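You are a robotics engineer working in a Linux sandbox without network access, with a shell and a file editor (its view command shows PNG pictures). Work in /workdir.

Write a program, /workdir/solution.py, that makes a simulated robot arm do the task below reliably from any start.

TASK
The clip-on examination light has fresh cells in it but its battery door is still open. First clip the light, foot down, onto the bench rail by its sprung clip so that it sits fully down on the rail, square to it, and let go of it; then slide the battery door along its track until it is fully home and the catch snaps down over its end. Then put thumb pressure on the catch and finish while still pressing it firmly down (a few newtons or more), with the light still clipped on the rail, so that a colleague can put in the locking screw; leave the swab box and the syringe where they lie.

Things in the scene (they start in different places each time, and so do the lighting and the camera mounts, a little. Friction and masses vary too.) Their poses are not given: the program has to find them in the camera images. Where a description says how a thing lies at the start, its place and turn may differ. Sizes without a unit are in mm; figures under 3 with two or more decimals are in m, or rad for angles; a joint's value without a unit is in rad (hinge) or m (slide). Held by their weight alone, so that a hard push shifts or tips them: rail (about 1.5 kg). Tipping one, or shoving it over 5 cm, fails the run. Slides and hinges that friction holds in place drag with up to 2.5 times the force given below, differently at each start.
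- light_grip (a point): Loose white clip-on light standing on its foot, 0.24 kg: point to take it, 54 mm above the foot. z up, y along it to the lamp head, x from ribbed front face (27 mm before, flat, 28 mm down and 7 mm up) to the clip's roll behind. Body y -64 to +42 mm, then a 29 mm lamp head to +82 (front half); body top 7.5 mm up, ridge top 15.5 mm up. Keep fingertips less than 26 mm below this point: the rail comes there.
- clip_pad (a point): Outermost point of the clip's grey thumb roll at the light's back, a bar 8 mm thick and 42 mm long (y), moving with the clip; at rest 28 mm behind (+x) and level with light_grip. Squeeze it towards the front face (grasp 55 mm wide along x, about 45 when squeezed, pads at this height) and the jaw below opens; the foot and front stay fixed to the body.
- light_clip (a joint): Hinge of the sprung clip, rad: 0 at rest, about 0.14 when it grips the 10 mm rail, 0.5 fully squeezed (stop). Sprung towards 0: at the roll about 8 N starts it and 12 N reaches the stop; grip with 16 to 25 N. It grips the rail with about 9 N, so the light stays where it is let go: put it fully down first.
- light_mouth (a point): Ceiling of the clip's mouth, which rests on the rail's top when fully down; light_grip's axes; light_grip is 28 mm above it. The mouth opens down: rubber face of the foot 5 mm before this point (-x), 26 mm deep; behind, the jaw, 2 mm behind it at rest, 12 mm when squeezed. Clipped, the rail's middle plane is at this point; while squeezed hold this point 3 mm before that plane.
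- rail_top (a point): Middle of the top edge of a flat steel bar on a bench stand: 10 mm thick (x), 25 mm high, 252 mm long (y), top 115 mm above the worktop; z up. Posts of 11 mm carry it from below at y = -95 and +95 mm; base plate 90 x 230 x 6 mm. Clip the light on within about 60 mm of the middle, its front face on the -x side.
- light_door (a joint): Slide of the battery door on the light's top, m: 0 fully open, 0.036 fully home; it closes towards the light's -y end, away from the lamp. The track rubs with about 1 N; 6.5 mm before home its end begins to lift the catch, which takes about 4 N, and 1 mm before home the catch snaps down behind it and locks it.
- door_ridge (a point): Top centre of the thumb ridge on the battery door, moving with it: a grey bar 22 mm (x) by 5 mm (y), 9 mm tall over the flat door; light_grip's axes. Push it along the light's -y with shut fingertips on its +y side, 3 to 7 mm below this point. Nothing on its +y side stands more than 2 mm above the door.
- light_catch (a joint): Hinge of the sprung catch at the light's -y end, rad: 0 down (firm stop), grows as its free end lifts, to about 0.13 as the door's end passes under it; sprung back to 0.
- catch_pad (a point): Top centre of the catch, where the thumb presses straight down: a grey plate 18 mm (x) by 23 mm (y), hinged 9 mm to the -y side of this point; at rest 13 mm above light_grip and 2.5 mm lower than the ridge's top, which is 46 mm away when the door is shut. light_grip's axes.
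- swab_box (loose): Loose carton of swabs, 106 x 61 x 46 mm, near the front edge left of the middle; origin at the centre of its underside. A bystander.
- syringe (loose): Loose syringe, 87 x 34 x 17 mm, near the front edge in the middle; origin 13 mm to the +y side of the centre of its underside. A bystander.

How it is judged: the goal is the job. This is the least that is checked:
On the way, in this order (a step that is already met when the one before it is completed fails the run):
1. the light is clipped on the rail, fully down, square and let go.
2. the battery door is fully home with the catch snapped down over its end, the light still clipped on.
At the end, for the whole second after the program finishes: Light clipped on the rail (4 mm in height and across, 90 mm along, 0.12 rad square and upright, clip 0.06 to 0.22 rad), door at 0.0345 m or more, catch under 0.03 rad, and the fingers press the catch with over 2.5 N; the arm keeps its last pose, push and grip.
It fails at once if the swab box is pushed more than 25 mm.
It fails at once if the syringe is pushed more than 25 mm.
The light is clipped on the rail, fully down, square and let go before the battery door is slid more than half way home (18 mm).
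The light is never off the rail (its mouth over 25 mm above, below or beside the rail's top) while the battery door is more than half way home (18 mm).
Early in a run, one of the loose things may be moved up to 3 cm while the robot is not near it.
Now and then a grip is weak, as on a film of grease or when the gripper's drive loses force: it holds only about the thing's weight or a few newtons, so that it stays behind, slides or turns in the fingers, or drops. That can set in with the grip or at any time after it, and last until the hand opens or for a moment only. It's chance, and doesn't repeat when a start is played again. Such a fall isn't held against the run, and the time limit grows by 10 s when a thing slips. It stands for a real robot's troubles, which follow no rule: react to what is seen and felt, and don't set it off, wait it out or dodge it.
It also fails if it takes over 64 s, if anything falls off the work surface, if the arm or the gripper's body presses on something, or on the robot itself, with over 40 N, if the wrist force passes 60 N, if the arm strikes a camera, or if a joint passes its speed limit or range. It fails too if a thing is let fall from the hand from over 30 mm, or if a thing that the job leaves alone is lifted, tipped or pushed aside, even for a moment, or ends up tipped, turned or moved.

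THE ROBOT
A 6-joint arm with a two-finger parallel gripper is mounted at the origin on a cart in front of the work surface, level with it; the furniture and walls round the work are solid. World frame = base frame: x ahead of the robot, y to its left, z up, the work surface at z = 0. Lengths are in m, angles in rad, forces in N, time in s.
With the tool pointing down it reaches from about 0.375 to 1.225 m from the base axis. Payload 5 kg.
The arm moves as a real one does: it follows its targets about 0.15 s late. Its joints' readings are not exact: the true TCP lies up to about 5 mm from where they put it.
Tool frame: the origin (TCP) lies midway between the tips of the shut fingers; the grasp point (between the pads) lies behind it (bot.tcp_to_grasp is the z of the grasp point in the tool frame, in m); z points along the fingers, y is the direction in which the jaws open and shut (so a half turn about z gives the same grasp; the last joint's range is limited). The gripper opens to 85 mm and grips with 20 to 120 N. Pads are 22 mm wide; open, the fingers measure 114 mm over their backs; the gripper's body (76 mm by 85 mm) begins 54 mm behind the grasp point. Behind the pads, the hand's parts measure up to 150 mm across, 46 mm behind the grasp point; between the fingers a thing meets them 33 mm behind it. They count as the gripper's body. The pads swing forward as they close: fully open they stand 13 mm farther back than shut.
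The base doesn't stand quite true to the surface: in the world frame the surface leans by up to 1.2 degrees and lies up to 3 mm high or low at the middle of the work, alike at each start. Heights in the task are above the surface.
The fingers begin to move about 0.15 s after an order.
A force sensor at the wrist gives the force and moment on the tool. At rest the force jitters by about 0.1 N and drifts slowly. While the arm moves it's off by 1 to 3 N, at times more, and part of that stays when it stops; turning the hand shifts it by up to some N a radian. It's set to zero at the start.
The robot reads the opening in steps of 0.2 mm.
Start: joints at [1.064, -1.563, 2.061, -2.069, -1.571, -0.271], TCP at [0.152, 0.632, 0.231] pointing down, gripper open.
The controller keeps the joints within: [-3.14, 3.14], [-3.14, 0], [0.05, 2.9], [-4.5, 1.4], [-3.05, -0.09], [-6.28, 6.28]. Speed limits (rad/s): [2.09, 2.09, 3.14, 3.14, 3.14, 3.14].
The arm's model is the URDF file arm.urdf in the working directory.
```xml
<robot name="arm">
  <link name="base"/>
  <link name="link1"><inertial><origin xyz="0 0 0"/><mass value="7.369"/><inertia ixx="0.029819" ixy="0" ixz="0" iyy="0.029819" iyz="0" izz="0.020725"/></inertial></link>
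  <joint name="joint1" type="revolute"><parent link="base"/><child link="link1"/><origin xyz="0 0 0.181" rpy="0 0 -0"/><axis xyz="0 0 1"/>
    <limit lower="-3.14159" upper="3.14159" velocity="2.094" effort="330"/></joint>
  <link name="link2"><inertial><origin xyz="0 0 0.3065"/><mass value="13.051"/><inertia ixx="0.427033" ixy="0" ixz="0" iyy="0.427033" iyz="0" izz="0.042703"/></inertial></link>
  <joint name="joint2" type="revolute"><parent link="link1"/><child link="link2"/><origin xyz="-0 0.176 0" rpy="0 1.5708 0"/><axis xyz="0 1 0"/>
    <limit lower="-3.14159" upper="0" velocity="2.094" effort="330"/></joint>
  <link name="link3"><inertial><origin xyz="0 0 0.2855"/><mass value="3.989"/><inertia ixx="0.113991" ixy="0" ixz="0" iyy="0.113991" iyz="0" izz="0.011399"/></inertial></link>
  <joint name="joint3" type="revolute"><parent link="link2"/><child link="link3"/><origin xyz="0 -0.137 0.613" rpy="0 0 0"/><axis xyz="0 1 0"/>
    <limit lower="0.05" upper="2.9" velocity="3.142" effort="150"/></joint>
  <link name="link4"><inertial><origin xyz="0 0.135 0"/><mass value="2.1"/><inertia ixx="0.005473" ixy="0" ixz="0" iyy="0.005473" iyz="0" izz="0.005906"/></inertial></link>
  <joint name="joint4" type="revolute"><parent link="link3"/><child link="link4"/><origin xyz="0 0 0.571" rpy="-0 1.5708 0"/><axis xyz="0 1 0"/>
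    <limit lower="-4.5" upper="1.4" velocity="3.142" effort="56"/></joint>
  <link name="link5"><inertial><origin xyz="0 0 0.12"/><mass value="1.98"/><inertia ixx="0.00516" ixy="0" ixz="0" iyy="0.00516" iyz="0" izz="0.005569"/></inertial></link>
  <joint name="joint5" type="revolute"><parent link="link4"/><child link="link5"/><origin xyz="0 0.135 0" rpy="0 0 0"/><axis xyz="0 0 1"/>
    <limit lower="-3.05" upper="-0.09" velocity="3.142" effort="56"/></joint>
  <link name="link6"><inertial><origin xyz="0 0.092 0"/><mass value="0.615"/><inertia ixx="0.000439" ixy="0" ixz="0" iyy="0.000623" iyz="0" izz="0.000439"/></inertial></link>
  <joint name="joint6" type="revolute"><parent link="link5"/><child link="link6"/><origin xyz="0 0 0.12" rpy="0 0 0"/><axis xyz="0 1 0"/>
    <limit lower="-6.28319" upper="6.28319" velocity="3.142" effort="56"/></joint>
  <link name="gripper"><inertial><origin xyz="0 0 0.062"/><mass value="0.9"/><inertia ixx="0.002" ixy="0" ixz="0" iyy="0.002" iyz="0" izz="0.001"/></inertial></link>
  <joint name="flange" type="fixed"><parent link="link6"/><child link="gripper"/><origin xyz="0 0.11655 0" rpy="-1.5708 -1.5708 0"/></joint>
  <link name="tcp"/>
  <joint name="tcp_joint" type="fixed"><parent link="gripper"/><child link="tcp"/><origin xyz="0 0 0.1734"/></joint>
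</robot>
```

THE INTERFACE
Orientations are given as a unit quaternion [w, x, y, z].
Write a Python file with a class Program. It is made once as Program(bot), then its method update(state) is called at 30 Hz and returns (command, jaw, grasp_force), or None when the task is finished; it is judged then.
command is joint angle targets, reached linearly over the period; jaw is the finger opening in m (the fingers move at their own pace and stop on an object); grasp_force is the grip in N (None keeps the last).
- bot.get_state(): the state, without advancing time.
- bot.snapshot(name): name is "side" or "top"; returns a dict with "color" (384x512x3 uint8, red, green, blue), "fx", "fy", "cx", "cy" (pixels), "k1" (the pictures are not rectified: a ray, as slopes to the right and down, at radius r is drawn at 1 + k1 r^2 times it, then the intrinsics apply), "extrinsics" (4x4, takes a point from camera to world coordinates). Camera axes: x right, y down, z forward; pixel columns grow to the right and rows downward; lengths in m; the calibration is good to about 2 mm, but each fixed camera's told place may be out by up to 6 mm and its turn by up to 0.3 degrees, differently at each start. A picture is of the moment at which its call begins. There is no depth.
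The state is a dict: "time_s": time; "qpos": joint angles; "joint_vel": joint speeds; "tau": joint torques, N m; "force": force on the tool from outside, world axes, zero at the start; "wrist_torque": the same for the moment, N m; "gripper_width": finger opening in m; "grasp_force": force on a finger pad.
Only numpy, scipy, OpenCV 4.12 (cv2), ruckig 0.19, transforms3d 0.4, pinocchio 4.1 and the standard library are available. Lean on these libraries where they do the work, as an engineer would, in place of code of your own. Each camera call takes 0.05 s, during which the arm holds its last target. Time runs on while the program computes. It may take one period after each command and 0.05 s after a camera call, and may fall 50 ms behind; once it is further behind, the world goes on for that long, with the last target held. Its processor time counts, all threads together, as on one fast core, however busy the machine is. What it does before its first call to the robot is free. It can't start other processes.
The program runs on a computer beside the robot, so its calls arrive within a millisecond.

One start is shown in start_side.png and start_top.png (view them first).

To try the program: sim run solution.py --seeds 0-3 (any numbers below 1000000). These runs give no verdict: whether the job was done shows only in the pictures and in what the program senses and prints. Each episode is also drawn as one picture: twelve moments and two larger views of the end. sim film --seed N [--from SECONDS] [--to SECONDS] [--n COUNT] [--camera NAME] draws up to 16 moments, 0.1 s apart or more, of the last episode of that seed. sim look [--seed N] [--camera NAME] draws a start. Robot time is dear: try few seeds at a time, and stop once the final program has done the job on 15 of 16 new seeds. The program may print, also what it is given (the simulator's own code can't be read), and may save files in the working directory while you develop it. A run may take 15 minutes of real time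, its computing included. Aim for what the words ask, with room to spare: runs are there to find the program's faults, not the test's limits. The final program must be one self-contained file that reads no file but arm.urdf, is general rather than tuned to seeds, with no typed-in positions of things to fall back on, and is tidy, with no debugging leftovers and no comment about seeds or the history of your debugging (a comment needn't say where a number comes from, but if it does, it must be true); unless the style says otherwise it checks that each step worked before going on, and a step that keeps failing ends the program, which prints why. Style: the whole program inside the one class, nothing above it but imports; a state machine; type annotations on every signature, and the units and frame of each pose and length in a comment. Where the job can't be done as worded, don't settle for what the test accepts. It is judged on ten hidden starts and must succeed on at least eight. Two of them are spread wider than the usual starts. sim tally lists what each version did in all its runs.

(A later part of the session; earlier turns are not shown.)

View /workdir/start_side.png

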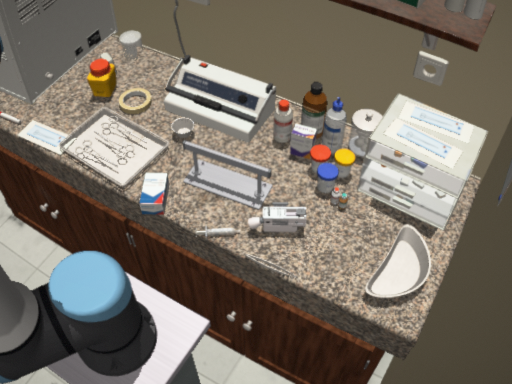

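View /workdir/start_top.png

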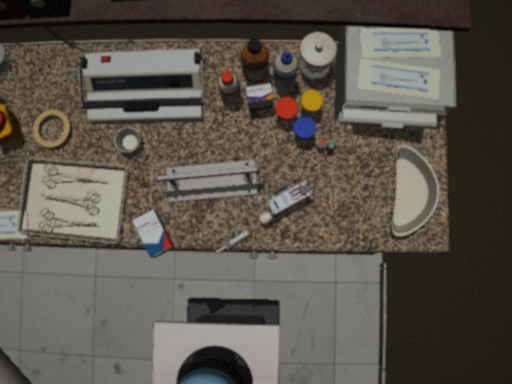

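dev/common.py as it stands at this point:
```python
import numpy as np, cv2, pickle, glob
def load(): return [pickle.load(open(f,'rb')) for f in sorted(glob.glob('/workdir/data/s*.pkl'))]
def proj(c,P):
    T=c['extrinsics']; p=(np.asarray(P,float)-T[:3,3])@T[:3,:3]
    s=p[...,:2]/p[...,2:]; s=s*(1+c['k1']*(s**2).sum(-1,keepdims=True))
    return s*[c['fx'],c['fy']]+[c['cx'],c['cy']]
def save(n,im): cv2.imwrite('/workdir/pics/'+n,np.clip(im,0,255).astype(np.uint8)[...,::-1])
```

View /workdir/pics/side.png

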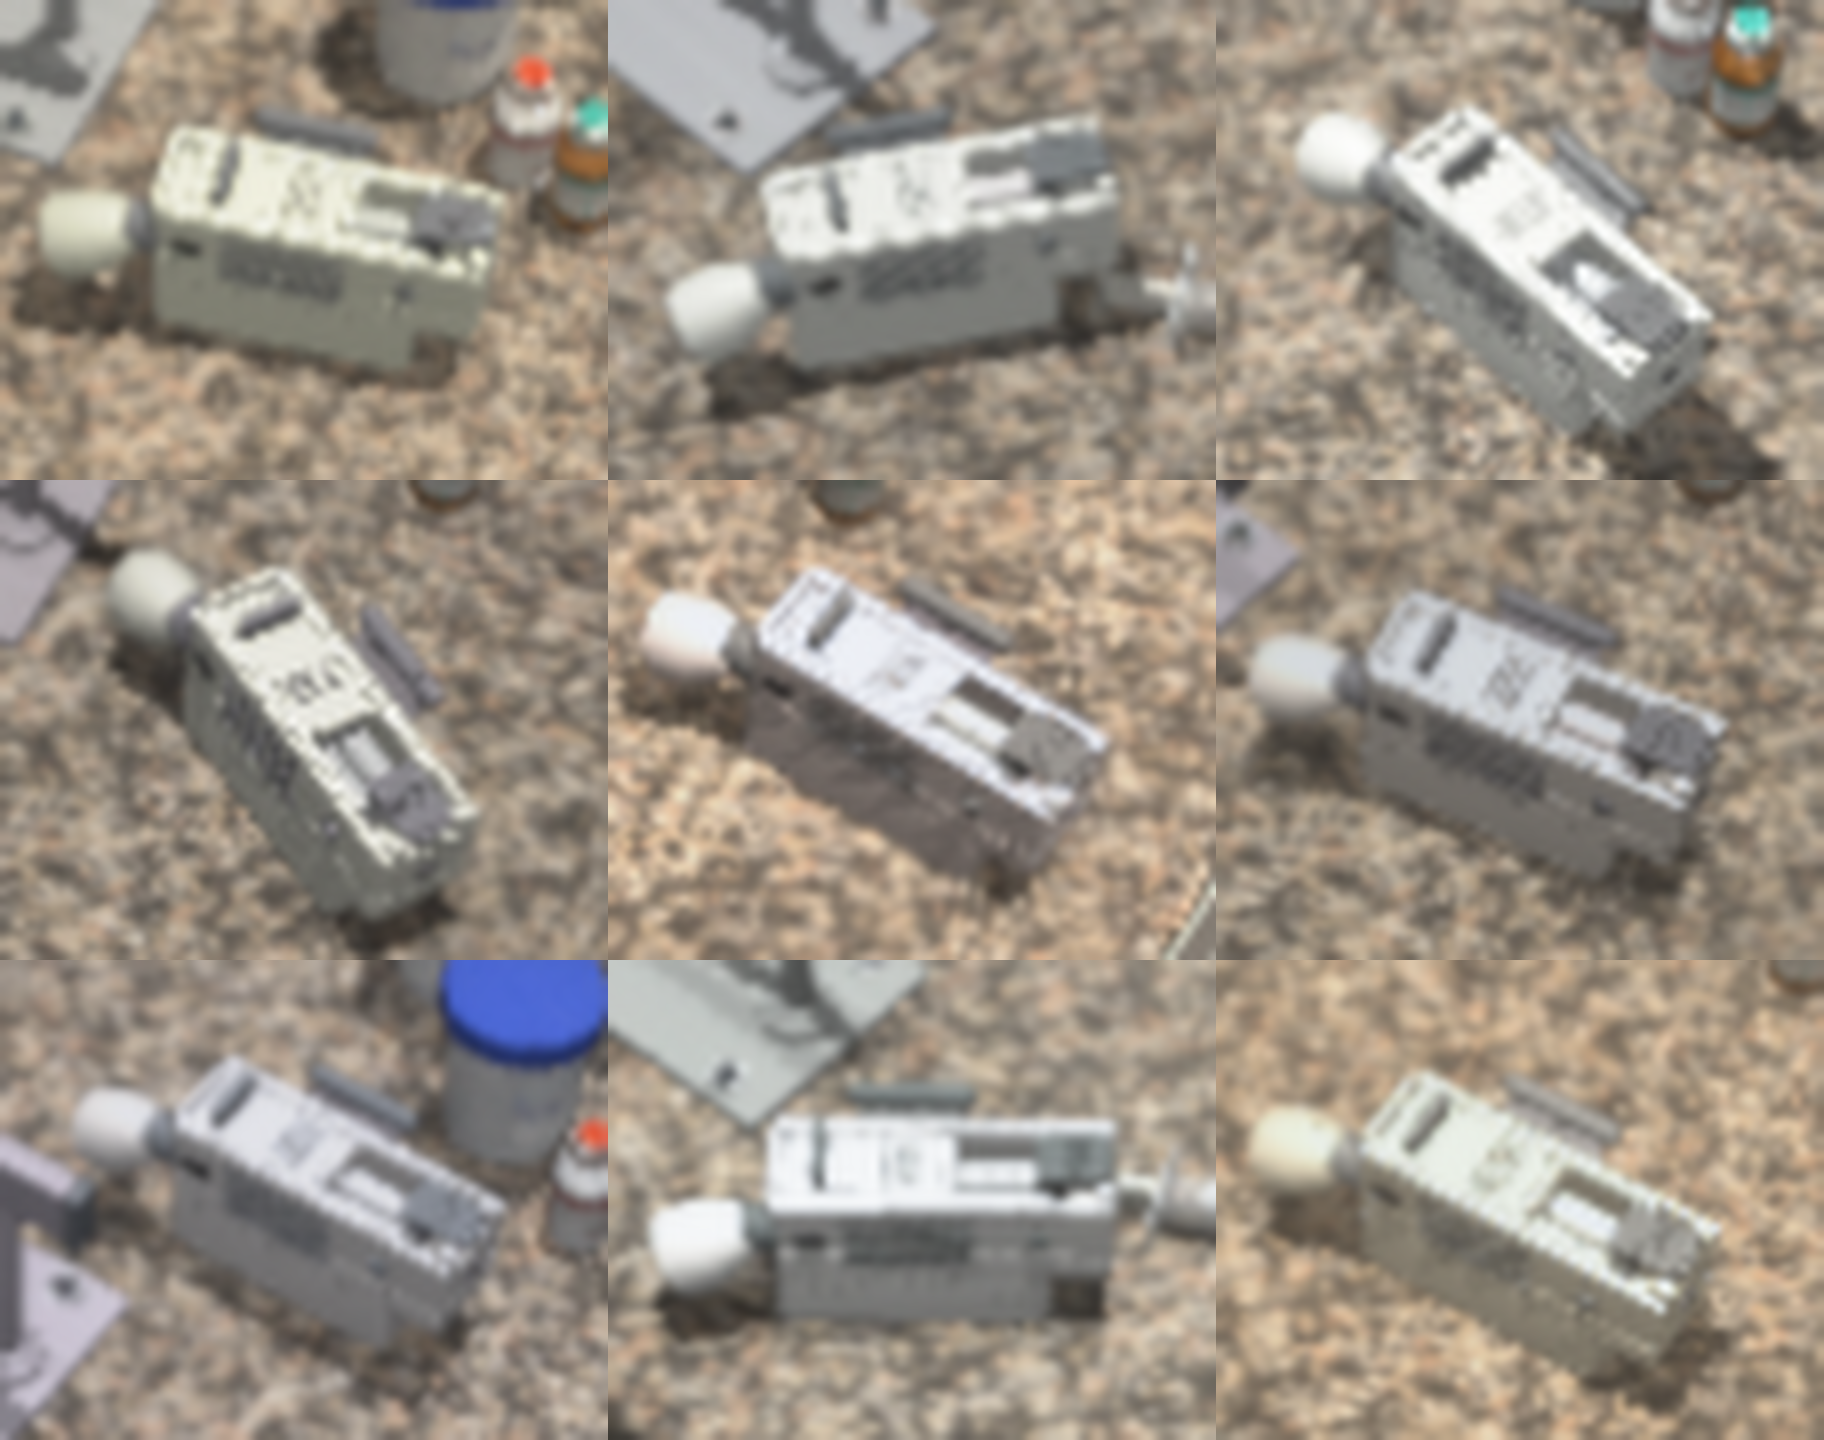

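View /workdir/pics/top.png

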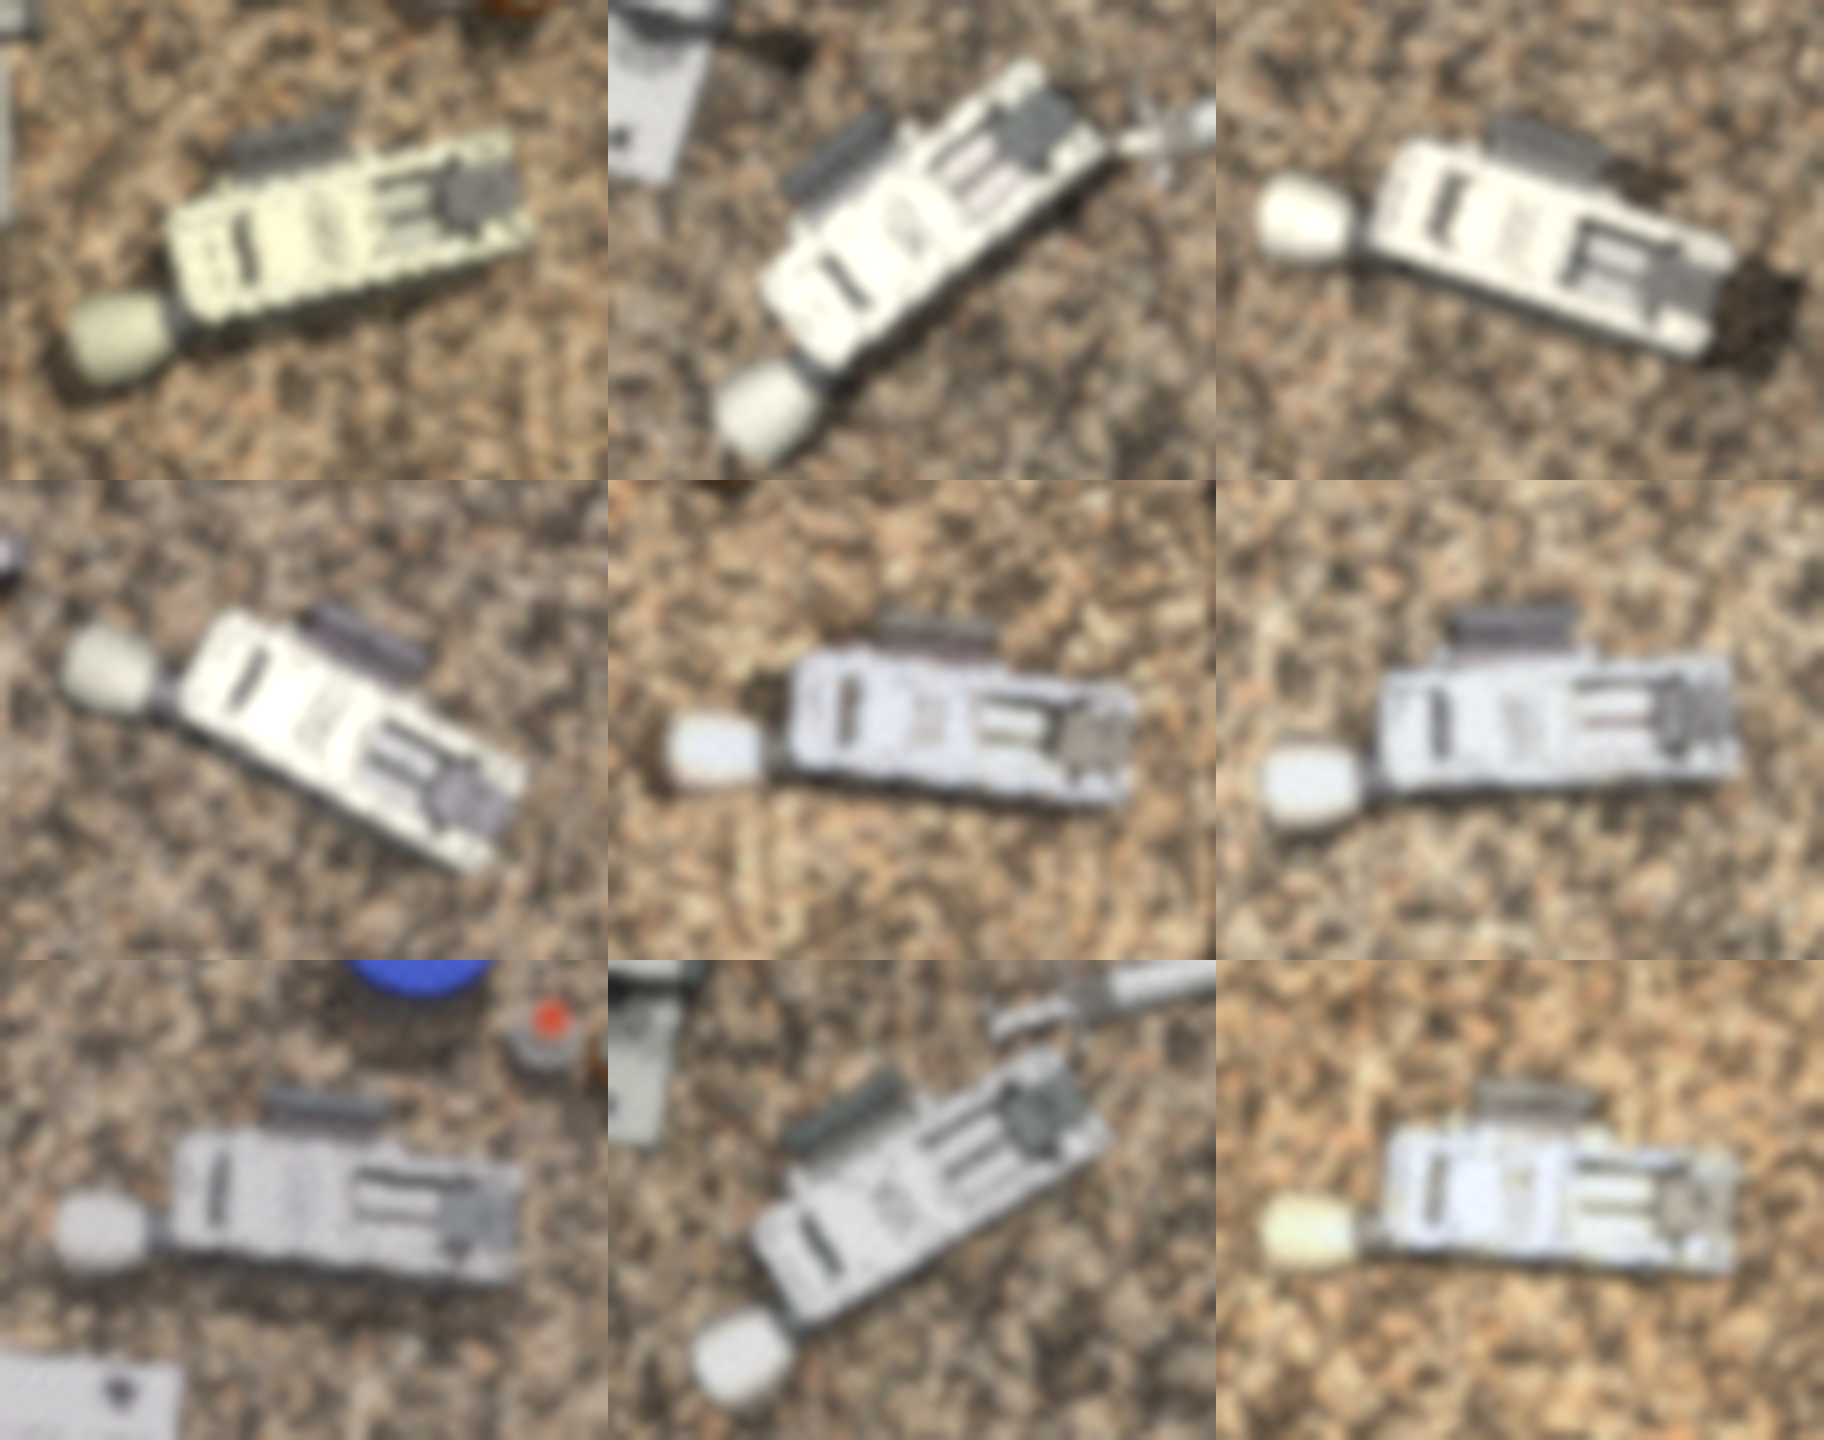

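```bash
cd /workdir; cat > dev/v3.py <<'E'
from common import *
D=load()
def rect(c,z,res=0.002):
    xs=np.arange(0.95,0.25,-res); ys=np.arange(0.75,-0.6,-res)
    X,Y=np.meshgrid(xs,ys,indexing='ij'); uv=proj(c,np.dstack([X,Y,X*0+z])).astype(np.float32)
    return cv2.remap(c['color'].astype(np.float32),uv[...,0],uv[...,1],cv2.INTER_LINEAR)
rows=[]
for d in (D[0],D[6]):
  t=[]
  for n in ('top','side'):
    im=rect(d[n][0],0).copy()
    for x in np.arange(.3,.95,.1): cv2.putText(im,f'{x:.1f}',(0,int((.95-x)/.002)),0,.4,(255,255,0)); im[int((.95-x)/.002),::4]=255
    for y in np.arange(-.5,.75,.1): cv2.putText(im,f'{y:.1f}',(int((.75-y)/.002),345),0,.4,(255,255,0)); im[::4,int((.75-y)/.002)]=255
    t.append(im)
  rows.append(np.hstack(t))
save('a.png',cv2.resize(np.vstack(rows),None,fx=1.4,fy=1.4))
# granite mahalanobis
for n,(x0,y0) in (('side',(130,100)),('top',(130,110))):
    t=[]
    for d in D[:9]:
        im=np.mean([c['color'] for c in d[n]],0).astype(np.float32)
        l=np.log(cv2.GaussianBlur(im,(0,0),0.7)+4)
        f=(l[...,2]-l[...,0])[y0:y0+170,x0:x0+240]
        f=f-np.median(f)
        t.append(cv2.resize(np.dstack([f*500+60]*3),None,fx=2.5,fy=2.5,interpolation=cv2.INTER_CUBIC))
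    save(n+'.png',np.vstack([np.hstack(t[i:i+3]) for i in (0,3,6)]))
E
python3 dev/v3.py
```

View /workdir/pics/a.png

View /workdir/pics/top.png

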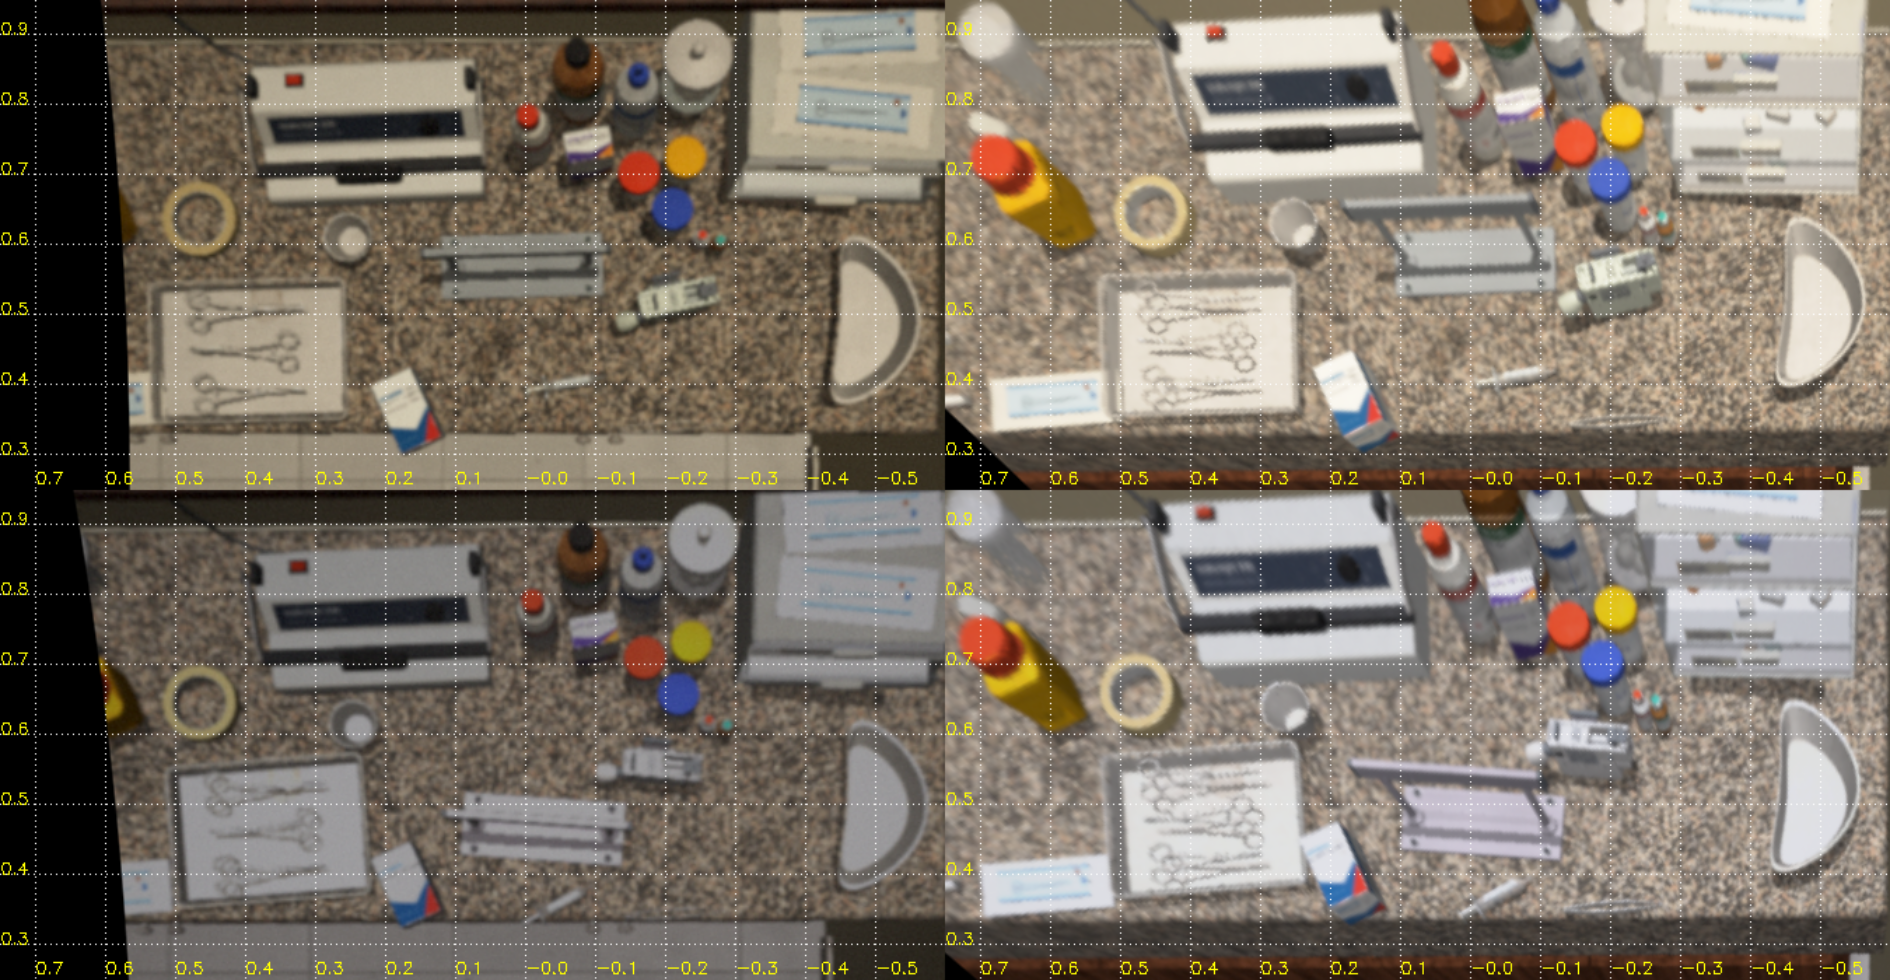

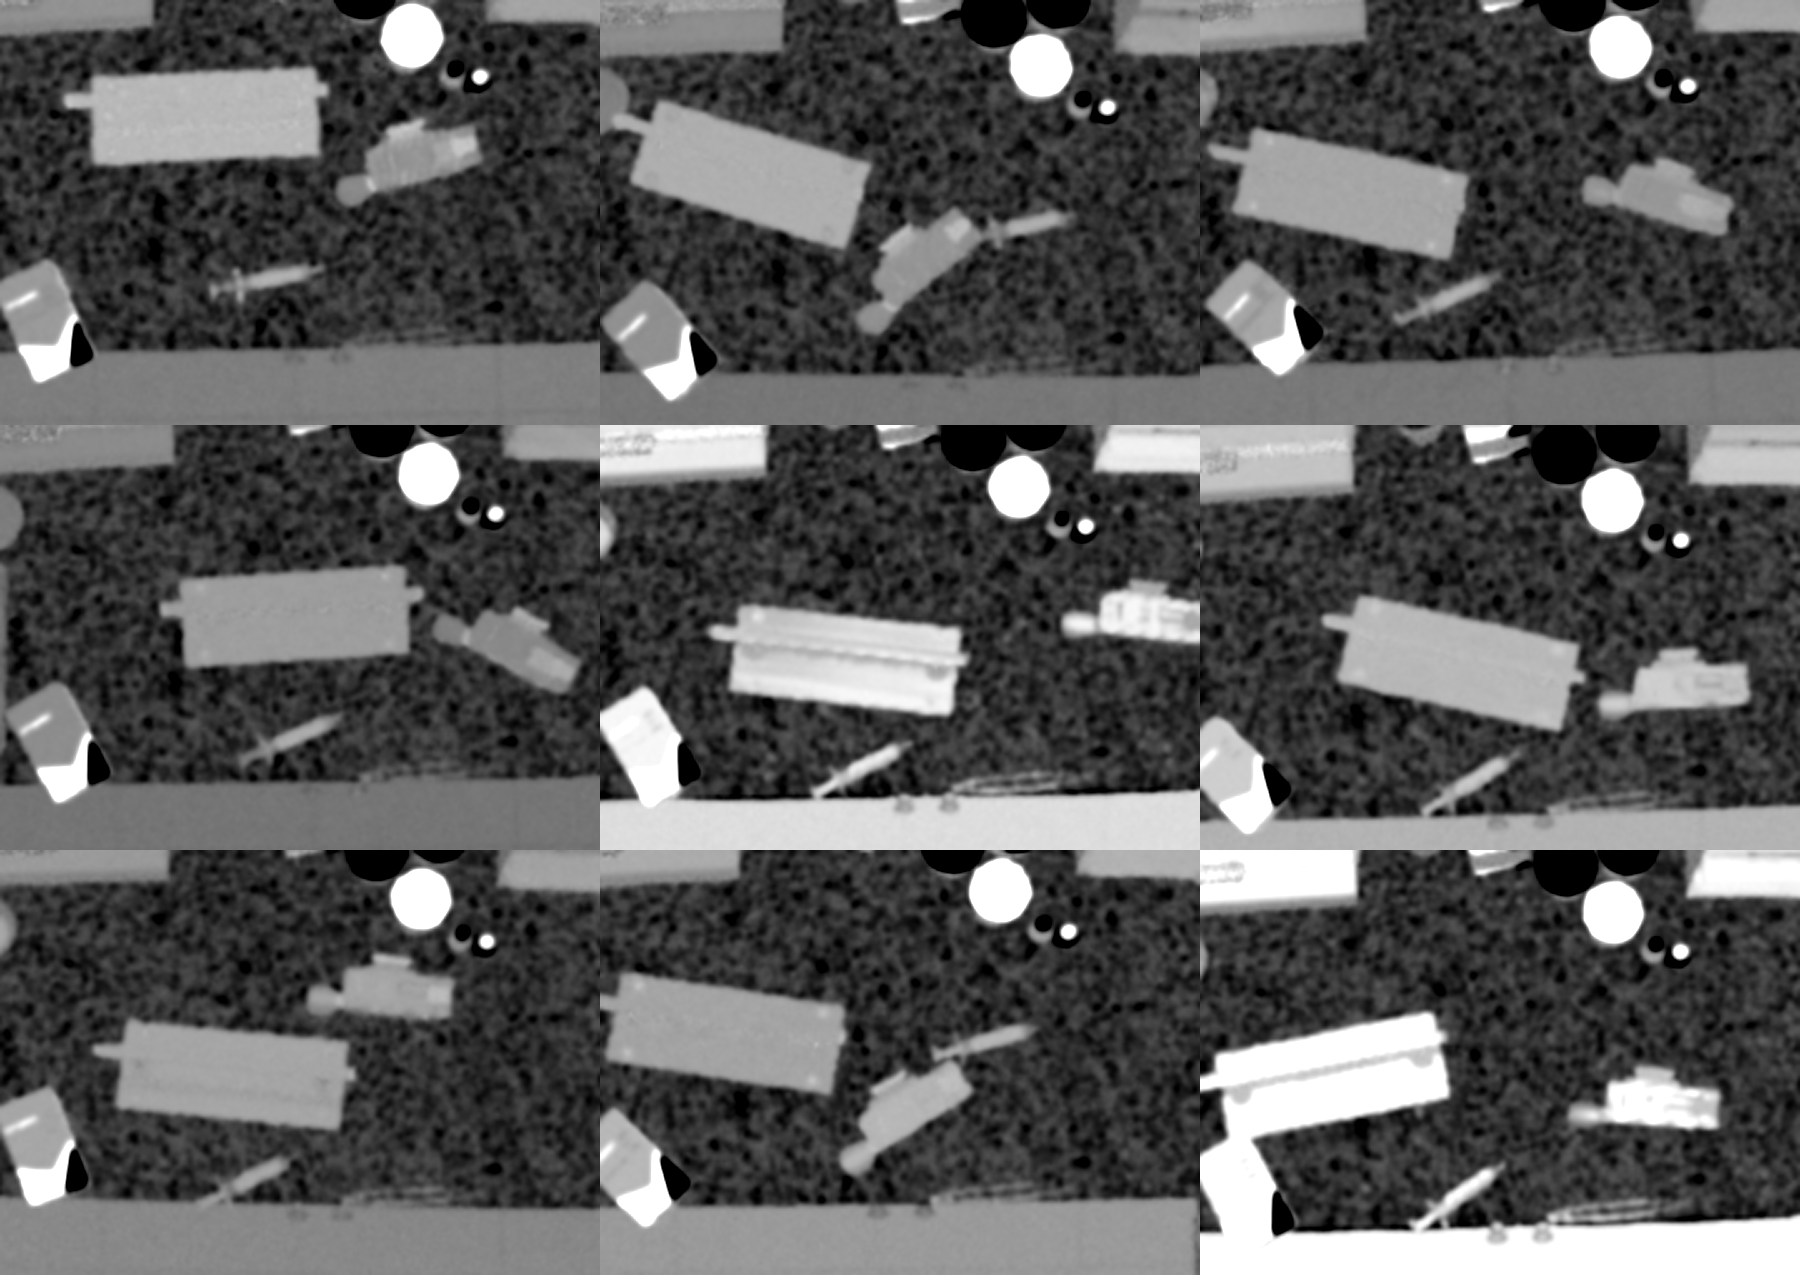

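```bash
cd /workdir; cat > dev/vis.py <<'E'
import itertools, numpy as np, cv2
from scipy.optimize import least_squares
from common import proj
cv2.setNumThreads(1)
def box(x0,x1,y0,y1,z0,z1): return np.array(list(itertools.product((x0,x1),(y0,y1),(z0,z1))))/1000
def barrel(x,z,*rings):
    a=np.linspace(0,2*np.pi,12,endpoint=False)
    return np.array([(x+r*np.cos(t),y,z+r*np.sin(t)) for y,r in rings for t in a])/1000
def light_model(p=None):
    q=dict(back=11,lx=-16,lz=-10,neck=52,cx=-8,ry=27,cy0=-64,cy1=-42,by=-18,r0=11,r1=14.5,nr=8)
    q.update(p or {}); g=type('g',(),q)
    return [(1,box(2,18,-21,21,-45,-10)),(1,barrel(24,0,(-21,4),(21,4))),
      (2,box(-27,-5,-42,42,-54,-28)),(2,box(-27,g.back,-64,42,-28,7.5)),
      (1,barrel(g.lx,g.lz,(42,g.nr),(g.neck,g.nr))),(3,barrel(g.lx,g.lz,(g.neck,g.r0),(70,g.r1),(82,g.r1-1))),
      (4,box(-27,g.back,-64,42,7.5,7.5)),(5,box(g.cx-11,g.cx+11,-45,g.by,7,7)),
      (6,box(g.cx-11,g.cx+11,g.ry-2.5,g.ry+2.5,7,15.5)),(6,box(g.cx-9,g.cx+9,g.cy0,g.cy1,9,13))]
LIGHT=light_model()
RAIL=[(1,box(-45,45,-115,115,-115,-109)),(2,box(-5,5,-100,-90,-109,-25)),(2,box(-5,5,90,100,-109,-25)),(2,box(-5,5,-126,126,-25,0)),(3,box(-5,5,-126,126,0,0))]
def rz(a): c,s=np.cos(a),np.sin(a); return np.array([[c,-s,0],[s,c,0],[0,0,1]])
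RES=0.004
GX,GY=np.meshgrid(np.arange(0.26,0.80,RES),np.arange(-0.52,0.42,RES),indexing='ij')
def rectify(c,im,z):
    uv=proj(c,np.dstack([GX,GY,GX*0+z])).astype(np.float32)
    return cv2.remap(im,uv[...,0],uv[...,1],cv2.INTER_LINEAR)
def prep(shots):
    c=dict(shots[0]); im=cv2.GaussianBlur(np.mean([s['color'] for s in shots],0).astype(np.float32),(0,0),0.6)+4
    f=np.dstack([np.log(im[...,2]/im[...,0]),im[...,2]])
    s=rectify(c,f,0)[25:95,30:190].reshape(-1,2)
    m=np.median(s,0); sd=np.median(abs(s-m),0)*1.5
    c['f']=((f-m)/sd).astype(np.float32); return c
def render(c,model,pose,o,size,S=4):
    lab=np.zeros((size[1]*S,size[0]*S),np.uint8); R=rz(pose[3])
    for k,P in model:
        uv=((proj(c,P@R.T+pose[:3])-o+0.5)*S-0.5)*16
        cv2.fillConvexPoly(lab,cv2.convexHull(np.round(uv).astype(np.int32)),k,shift=4)
    return lab
def cover(c,model,pose,o,size):
    lab=render(c,model,pose,o,size); n=max(k for k,_ in model)
    return np.dstack([cv2.GaussianBlur(cv2.resize(cv2.compare(lab,k,cv2.CMP_EQ),size,interpolation=cv2.INTER_AREA).astype(np.float32)/255,(0,0),0.9) for k in range(n+1)])
def refine(c,model,pose,iters=6,full=False):
    pose=np.array(pose,float)
    uv=proj(c,np.vstack([P for _,P in model])@rz(pose[3]).T+pose[:3])
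    o=np.floor(uv.min(0)).astype(int)-7; size=tuple(int(v) for v in np.ceil(uv.max(0))+7-o)
    F=c['f'][o[1]:o[1]+size[1],o[0]:o[0]+size[0]]
    for it in range(iters):
        A=cover(c,model,pose,o,size)
        m=cv2.dilate((A[...,0]<0.5).astype(np.uint8),np.ones((7,7),np.uint8))>0
        a=A[m]; f=F[m]; w=np.ones_like(f)
        for _ in range(3):
            col=np.stack([np.linalg.solve((a*w[:,[j]]).T@a+1e-3*np.eye(a.shape[1]),(a*w[:,[j]]).T@f[:,j]) for j in range(2)],1)
            r=f-a@col; w=1/(1+(r/2)**2)
        J=[]
        for i,h in((0,.001),(1,.001),(3,.015)):
            d=np.zeros(4); d[i]=h
            J.append((((cover(c,model,pose+d,o,size)-cover(c,model,pose-d,o,size))[m]@col)/(2*h)).ravel())
        sw=np.sqrt(w.ravel())
        step=np.linalg.lstsq(np.array(J).T*sw[:,None],r.ravel()*sw,rcond=None)[0]
        pose[[0,1,3]]+=step
        if np.abs(step*[1,1,.06]).max()<1e-4: break
    q=1-(r**2).sum(0)/((f-f.mean(0))**2).sum(0)
    if full: return pose,q,(o,size,A@col,F,np.log1p((r/2)**2).sum())
    return pose,q
def search(c,model,z,plane,yaws,shade):
    im=rectify(c,np.clip(c['f'][...,0]/4,0,1),plane)
    out=[]
    P0=np.array([0.52,0,z]); n=int(np.linalg.norm(np.vstack([P for _,P in model])[:,:2],axis=1).max()/RES)+6
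    g=np.arange(-n,n+1)*RES; X,Y=np.meshgrid(g+P0[0],g+P0[1],indexing='ij')
    uv=proj(c,np.dstack([X,Y,X*0+plane])).astype(np.float32)
    for a in yaws:
        lab=render(c,model,np.r_[P0,a],np.zeros(2),(512,384),1)
        t=cv2.remap((lab>0).astype(np.float32),uv[...,0],uv[...,1],cv2.INTER_LINEAR)
        ring=cv2.dilate(t,np.ones((7,7),np.uint8))-t
        s=cv2.filter2D(im,-1,t/t.sum()-ring/ring.sum(),borderType=cv2.BORDER_CONSTANT)
        out.append(s)
    return np.array(out)
E
cat > dev/t1.py <<'E'
from common import *
from vis import *
import time
D=load(); res=[]; tiles=[]
for d in D:
    C={n:prep(d[n]) for n in d}; row=[]; rr={}
    for name,model,z,plane,yaws in (('rail',RAIL,.115,.006,np.radians(np.arange(-90,90,5))),('light',LIGHT,.054,.05,np.radians(np.arange(-180,180,10)))):
        t=time.process_time()
        S=search(C['top'],model,z,plane,yaws,None)
        k,i,j=np.unravel_index(S.argmax(),S.shape); sc=S.max()
        S[:,max(i-10,0):i+10,max(j-10,0):j+10]=0
        p=np.array([GX[i,j],GY[i,j],z,yaws[k]]); t1=time.process_time()
        pt,qt,ft=refine(C['top'],model,p,10,True); ps,qs,fs=refine(C['side'],model,pt,10,True)
        rr[name]=(pt,ps)
        print(name,f'{sc:.2f} {S.max():.2f}',np.round(pt,4),np.round(qt,2),np.round(qs,2),'side-top',np.round((ps-pt)*[1e3,1e3,1,57.3],1),f'{t1-t:.2f} {time.process_time()-t1:.2f}')
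        if name=='light':
          for o,size,M,F,_ in (ft,fs):
            row+= [cv2.resize(np.dstack([v[...,1]*14+70]*3),(240,180),interpolation=cv2.INTER_CUBIC) for v in (F,M)]
    tiles.append(np.hstack(row)); res.append(rr)
pickle.dump(res,open('/workdir/dev/res.pkl','wb'))
save('a.png',np.hstack([np.vstack(tiles[:5]),np.vstack(tiles[5:10])]))
E
OMP_NUM_THREADS=1 OPENBLAS_NUM_THREADS=1 python3 dev/t1.py
```

View /workdir/pics/a.png

```text
rail 0.84 0.62 [0.5709 0.0051 0.115  0.0256] [0.97 0.43] [0.86 0.61] side-top [  4.  -11.9   0.    0.4] 0.08 0.11
light 0.75 0.52 [ 0.5223 -0.2012  0.054   0.2462] [0.85 0.81] [0.75 0.75] side-top [  5.2 -11.2   0.    0.2] 0.08 0.16
rail 0.80 0.57 [ 0.5431  0.0807  0.115  -0.2923] [0.93 0.8 ] [0.8  0.61] side-top [-12.1   1.3   0.    0.3] 0.08 0.14
light 0.76 0.49 [ 0.4524 -0.0849  0.054   0.7065] [0.85 0.84] [0.7  0.77] side-top [-10.4   0.8   0.    0.8] 0.07 0.10
rail 0.85 0.58 [ 0.5132  0.071   0.115  -0.2418] [0.96 0.84] [0.88 0.61] side-top [0.7 8.1 0.  0.2] 0.08 0.10
light 0.77 0.49 [ 0.501  -0.2525  0.054  -0.3221] [0.84 0.8 ] [0.81 0.74] side-top [2.8 8.3 0.  0. ] 0.07 0.13
rail 0.84 0.58 [ 0.5061 -0.0804  0.115   0.0533] [0.94 0.77] [0.94 0.65] side-top [2.9 2.9 0.  0.7] 0.08 0.09
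light 0.69 0.51 [ 0.4733 -0.3029  0.054  -0.49  ] [0.85 0.86] [0.76 0.73] side-top [ 3.7  3.6  0.  -0.8] 0.07 0.10
rail 0.82 0.69 [ 0.4726 -0.0316  0.115  -0.1306] [0.93 0.85] [0.93 0.73] side-top [1.9 4.2 0.  0.6] 0.07 0.09
light 0.75 0.55 [ 0.5124 -0.3357  0.054  -0.1056] [0.88 0.77] [0.86 0.78] side-top [ 5.1  2.1  0.  -0.2] 0.07 0.13
rail 0.87 0.69 [ 0.4845 -0.0531  0.115  -0.255 ] [0.96 0.68] [0.96 0.75] side-top [ 2.2 -1.2  0.   0.6] 0.07 0.07
light 0.77 0.54 [ 0.4557 -0.2695  0.054   0.0338] [0.89 0.81] [0.8  0.76] side-top [ 4.7 -2.1  0.   0.7] 0.08 0.11
rail 0.83 0.64 [ 0.4662 -0.0252  0.115  -0.0701] [0.96 0.65] [0.93 0.74] side-top [6.4 7.  0.  0.1] 0.09 0.11
light 0.79 0.52 [ 0.5561 -0.1813  0.054  -0.0501] [0.85 0.83] [0.81 0.74] side-top [ 7.4  6.9  0.  -0.4] 0.07 0.14
rail 0.87 0.66 [ 0.5119  0.0657  0.115  -0.1613] [0.95 0.74] [0.82 0.66] side-top [-4.5  3.8  0.   0.5] 0.08 0.12
light 0.72 0.53 [ 0.4336 -0.1104  0.054   0.5745] [0.86 0.81] [0.76 0.77] side-top [-4.   4.6  0.   0.8] 0.08 0.17
rail 0.78 0.65 [0.4887 0.0762 0.115  0.1746] [0.88 0.71] [0.75 0.64] side-top [-0.7 -5.8  0.   0.7] 0.08 0.11
light 0.77 0.53 [ 0.4534 -0.2454  0.054  -0.0822] [0.89 0.83] [0.85 0.76] side-top [ 2.  -5.5  0.  -0.1] 0.08 0.12
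rail 0.87 0.68 [0.5007 0.012  0.115  0.1657] [0.96 0.55] [0.94 0.66] side-top [-15.4   4.9   0.    0.7] 0.09 0.15
light 0.75 0.51 [ 0.5016 -0.2103  0.054   0.5437] [0.91 0.77] [0.84 0.79] side-top [-13.    6.2   0.    0.4] 0.08 0.16
```

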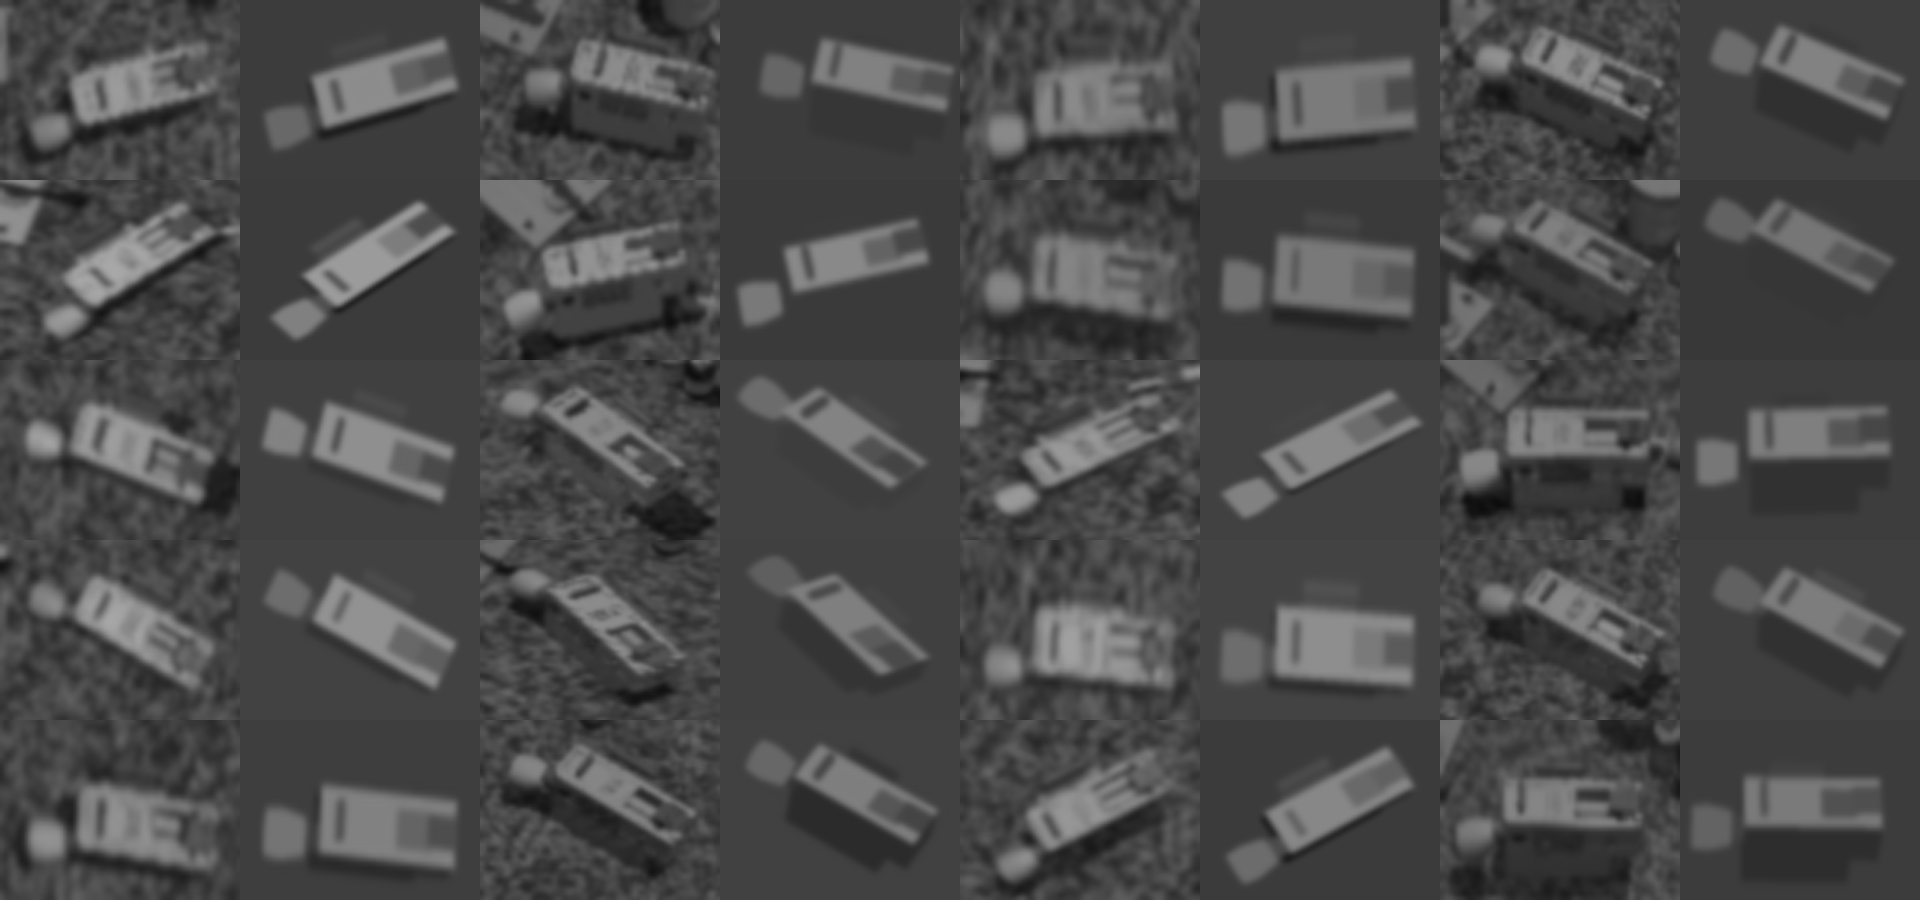

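```bash
cd /workdir; cat > dev/t2.py <<'E'
from common import *
from vis import *
D=load(); res=pickle.load(open('/workdir/dev/res.pkl','rb'))
C=[{n:prep(d[n]) for n in d} for d in D]
# averaged views in the light's frame
ims=[]
for cam,idx in (('top',0),('side',1)):
  for z in (7.5,13):
    acc=[]
    for d,r in zip(D,res):
        p=r['light'][idx]
        X,Y=np.meshgrid(np.arange(40,-45,-.2),np.arange(90,-75,-.2),indexing='ij')
        uv=proj(d[cam][0],np.dstack([X,Y,X*0+z])/1000@rz(p[3]).T+p[:3]).astype(np.float32)
        im=cv2.remap(np.mean([s['color'] for s in d[cam]],0).astype(np.float32),uv[...,0],uv[...,1],cv2.INTER_CUBIC)
        acc.append(im/np.percentile(im,95)*230)
    a=np.mean(acc,0).copy()
    for x in range(-40,41,10): a[min((40-x)*5,424),::6]=(255,0,0) if x else (0,255,0)
    for y in range(-70,90,10): a[::6,(90-y)*5]=(255,0,0) if y else (0,255,0)
    ims.append(a)
save('a.png',np.vstack([np.hstack(ims[:2]),np.hstack(ims[2:])]))
E
OMP_NUM_THREADS=1 python3 dev/t2.py
```

View /workdir/pics/a.png

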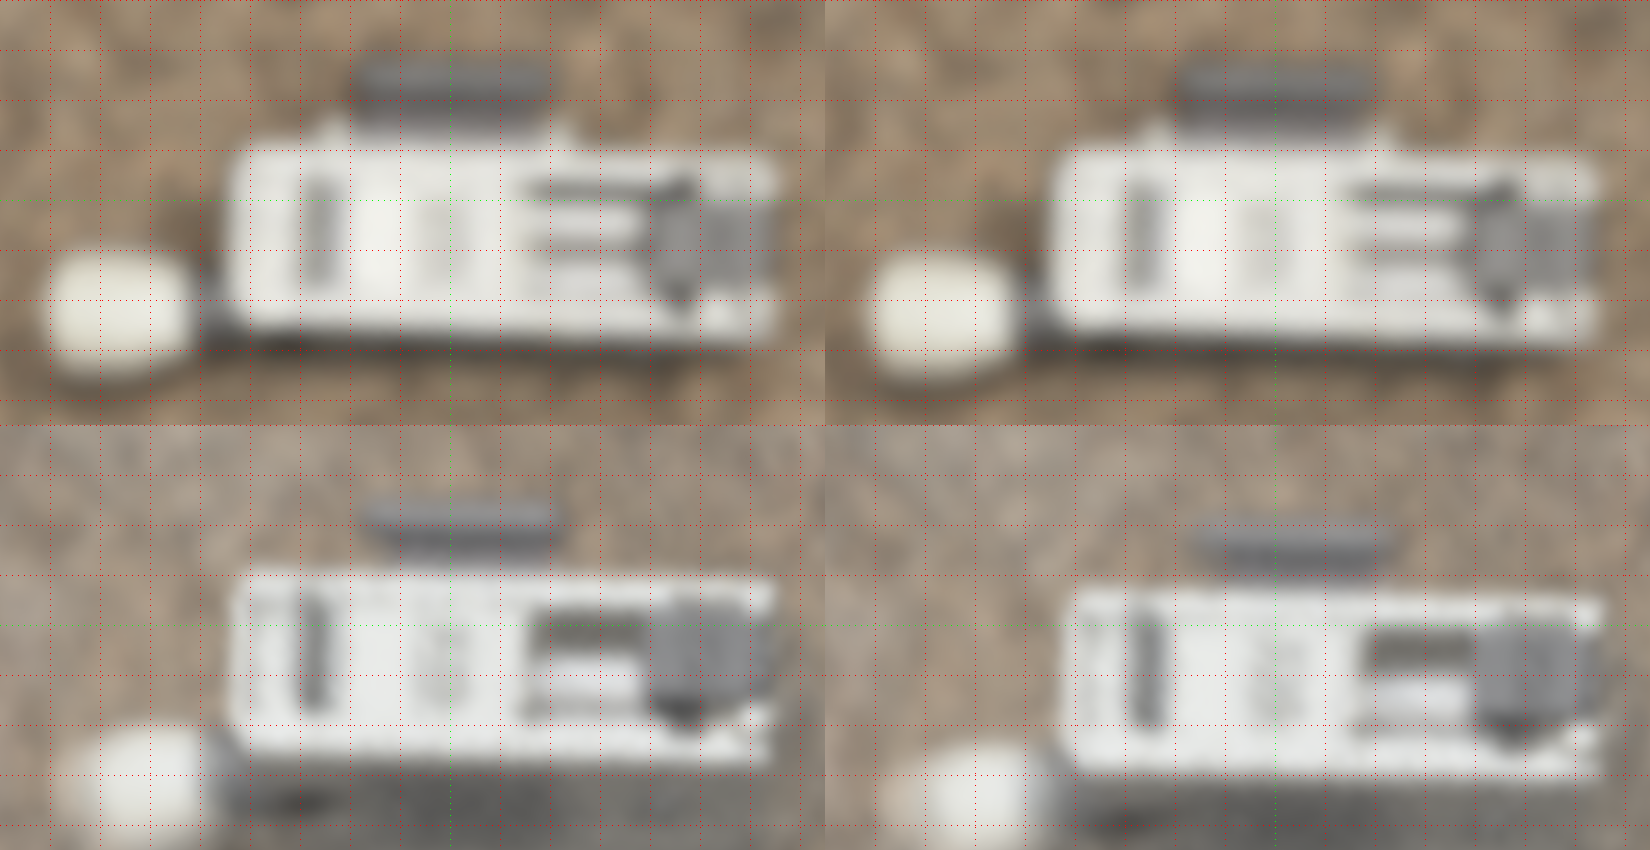

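```bash
cd /workdir; cat > dev/t3.py <<'E'
from common import *
from vis import *
D=load(); res=pickle.load(open('/workdir/dev/res.pkl','rb'))
C=[{n:prep(d[n]) for n in d} for d in D]
q=dict(back=11,lx=-21,lz=-10,neck=51,cx=-8,ry=26,cy0=-64,cy1=-40,by=-16,r0=11,r1=14.5,nr=8)
poses={(i,n):r['light'][j].copy() for i,r in enumerate(res) for j,n in enumerate(('top','side'))}
def cost(q):
    m=light_model(q); tot=0
    for (i,n),p in poses.items():
        c=C[i][n]; o,size,mask=win[i,n]
        A=cover(c,m,p,o,size)[mask]; f=c['f'][o[1]:o[1]+size[1],o[0]:o[0]+size[0]][mask]
        r=f-A@np.linalg.lstsq(A,f,rcond=None)[0]; tot+=np.log1p((r/2)**2).sum()
    return tot
for rnd in range(5):
    m=light_model(q); win={}
    for k in poses:
        poses[k],_,(o,size,*_)=refine(C[k[0]][k[1]],m,poses[k],6,True)
        win[k]=(o,size,cv2.dilate((cover(C[k[0]][k[1]],m,poses[k],o,size)[...,0]<.5).astype(np.uint8),np.ones((7,7),np.uint8))>0)
    b=cost(q)
    for k in q:
        if k in('r1','cy0'): continue
        for s in (1,-1):
            while True:
                t=dict(q); t[k]+=s*0.75; c=cost(t)
                if c<b: b=c;q=t
                else: break
    print(b,q)
for i,r in enumerate(res): print(np.round(((poses[i,'side']-poses[i,'top'])-(r['rail'][1]-r['rail'][0]))*[1e3,1e3,1,57.3],1), np.round((poses[i,'top']-r['light'][0])*[1e3,1e3,1,57.3],1))
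E
OMP_NUM_THREADS=1 python3 dev/t3.py
python3 - <<'E'
import pinocchio as pin, numpy as np
m=pin.buildModelFromUrdf('/workdir/arm.urdf'); d=m.createData()
pin.framesForwardKinematics(m,d,np.array([1.064, -1.563, 2.061, -2.069, -1.571, -0.271])); print(d.oMf[m.getFrameId('tcp')])
E
```

```text
10183.25 {'back': 11, 'lx': -21.75, 'lz': -10, 'neck': 52.5, 'cx': -8, 'ry': 26, 'cy0': -64, 'cy1': -37.0, 'by': -15.25, 'r0': 9.5, 'r1': 14.5, 'nr': 7.25}
10102.328 {'back': 10.25, 'lx': -21.75, 'lz': -10.75, 'neck': 51.75, 'cx': -8, 'ry': 26, 'cy0': -64, 'cy1': -37.0, 'by': -15.25, 'r0': 9.5, 'r1': 14.5, 'nr': 7.25}
9981.319 {'back': 10.25, 'lx': -21.75, 'lz': -11.5, 'neck': 51.75, 'cx': -8, 'ry': 26, 'cy0': -64, 'cy1': -37.0, 'by': -15.25, 'r0': 9.5, 'r1': 14.5, 'nr': 7.25}
9974.929 {'back': 10.25, 'lx': -21.75, 'lz': -11.5, 'neck': 51.75, 'cx': -8, 'ry': 26, 'cy0': -64, 'cy1': -37.0, 'by': -15.25, 'r0': 9.5, 'r1': 14.5, 'nr': 7.25}
9977.625 {'back': 10.25, 'lx': -21.75, 'lz': -12.25, 'neck': 51.75, 'cx': -8, 'ry': 26, 'cy0': -64, 'cy1': -37.0, 'by': -15.25, 'r0': 9.5, 'r1': 14.5, 'nr': 7.25}
[ 1.2  0.4  0.  -0.4] [ 0.9  0.   0.  -1.3]
[ 1.1  0.2  0.  -0. ] [ 1.5 -0.3  0.  -1.2]
[2.1 0.5 0.  0.1] [ 0.9 -0.4  0.  -1.5]
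[ 0.6  0.9  0.  -0.9] [ 0.8 -0.4  0.  -1.3]
[ 3.  -1.7  0.  -0.4] [ 1.3 -0.2  0.  -1.8]
[ 2.  -0.7  0.   0.2] [ 1.3 -0.2  0.  -1.5]
[ 0.8  0.2  0.  -0.4] [ 1.2 -0.4  0.  -2. ]
[0.4 1.  0.  0.5] [ 1.1  0.3  0.  -2. ]
[ 2.9  0.5  0.  -0.5] [ 0.7 -0.2  0.  -1.3]
[ 1.9  1.7  0.  -0.5] [ 1.2  0.2  0.  -1.2]
  R =
   0.233614    0.972329 0.000276937
   0.972329   -0.233614 7.19325e-05
0.000134638 0.000252469          -1
  p = 0.152005 0.632164 0.231304
```

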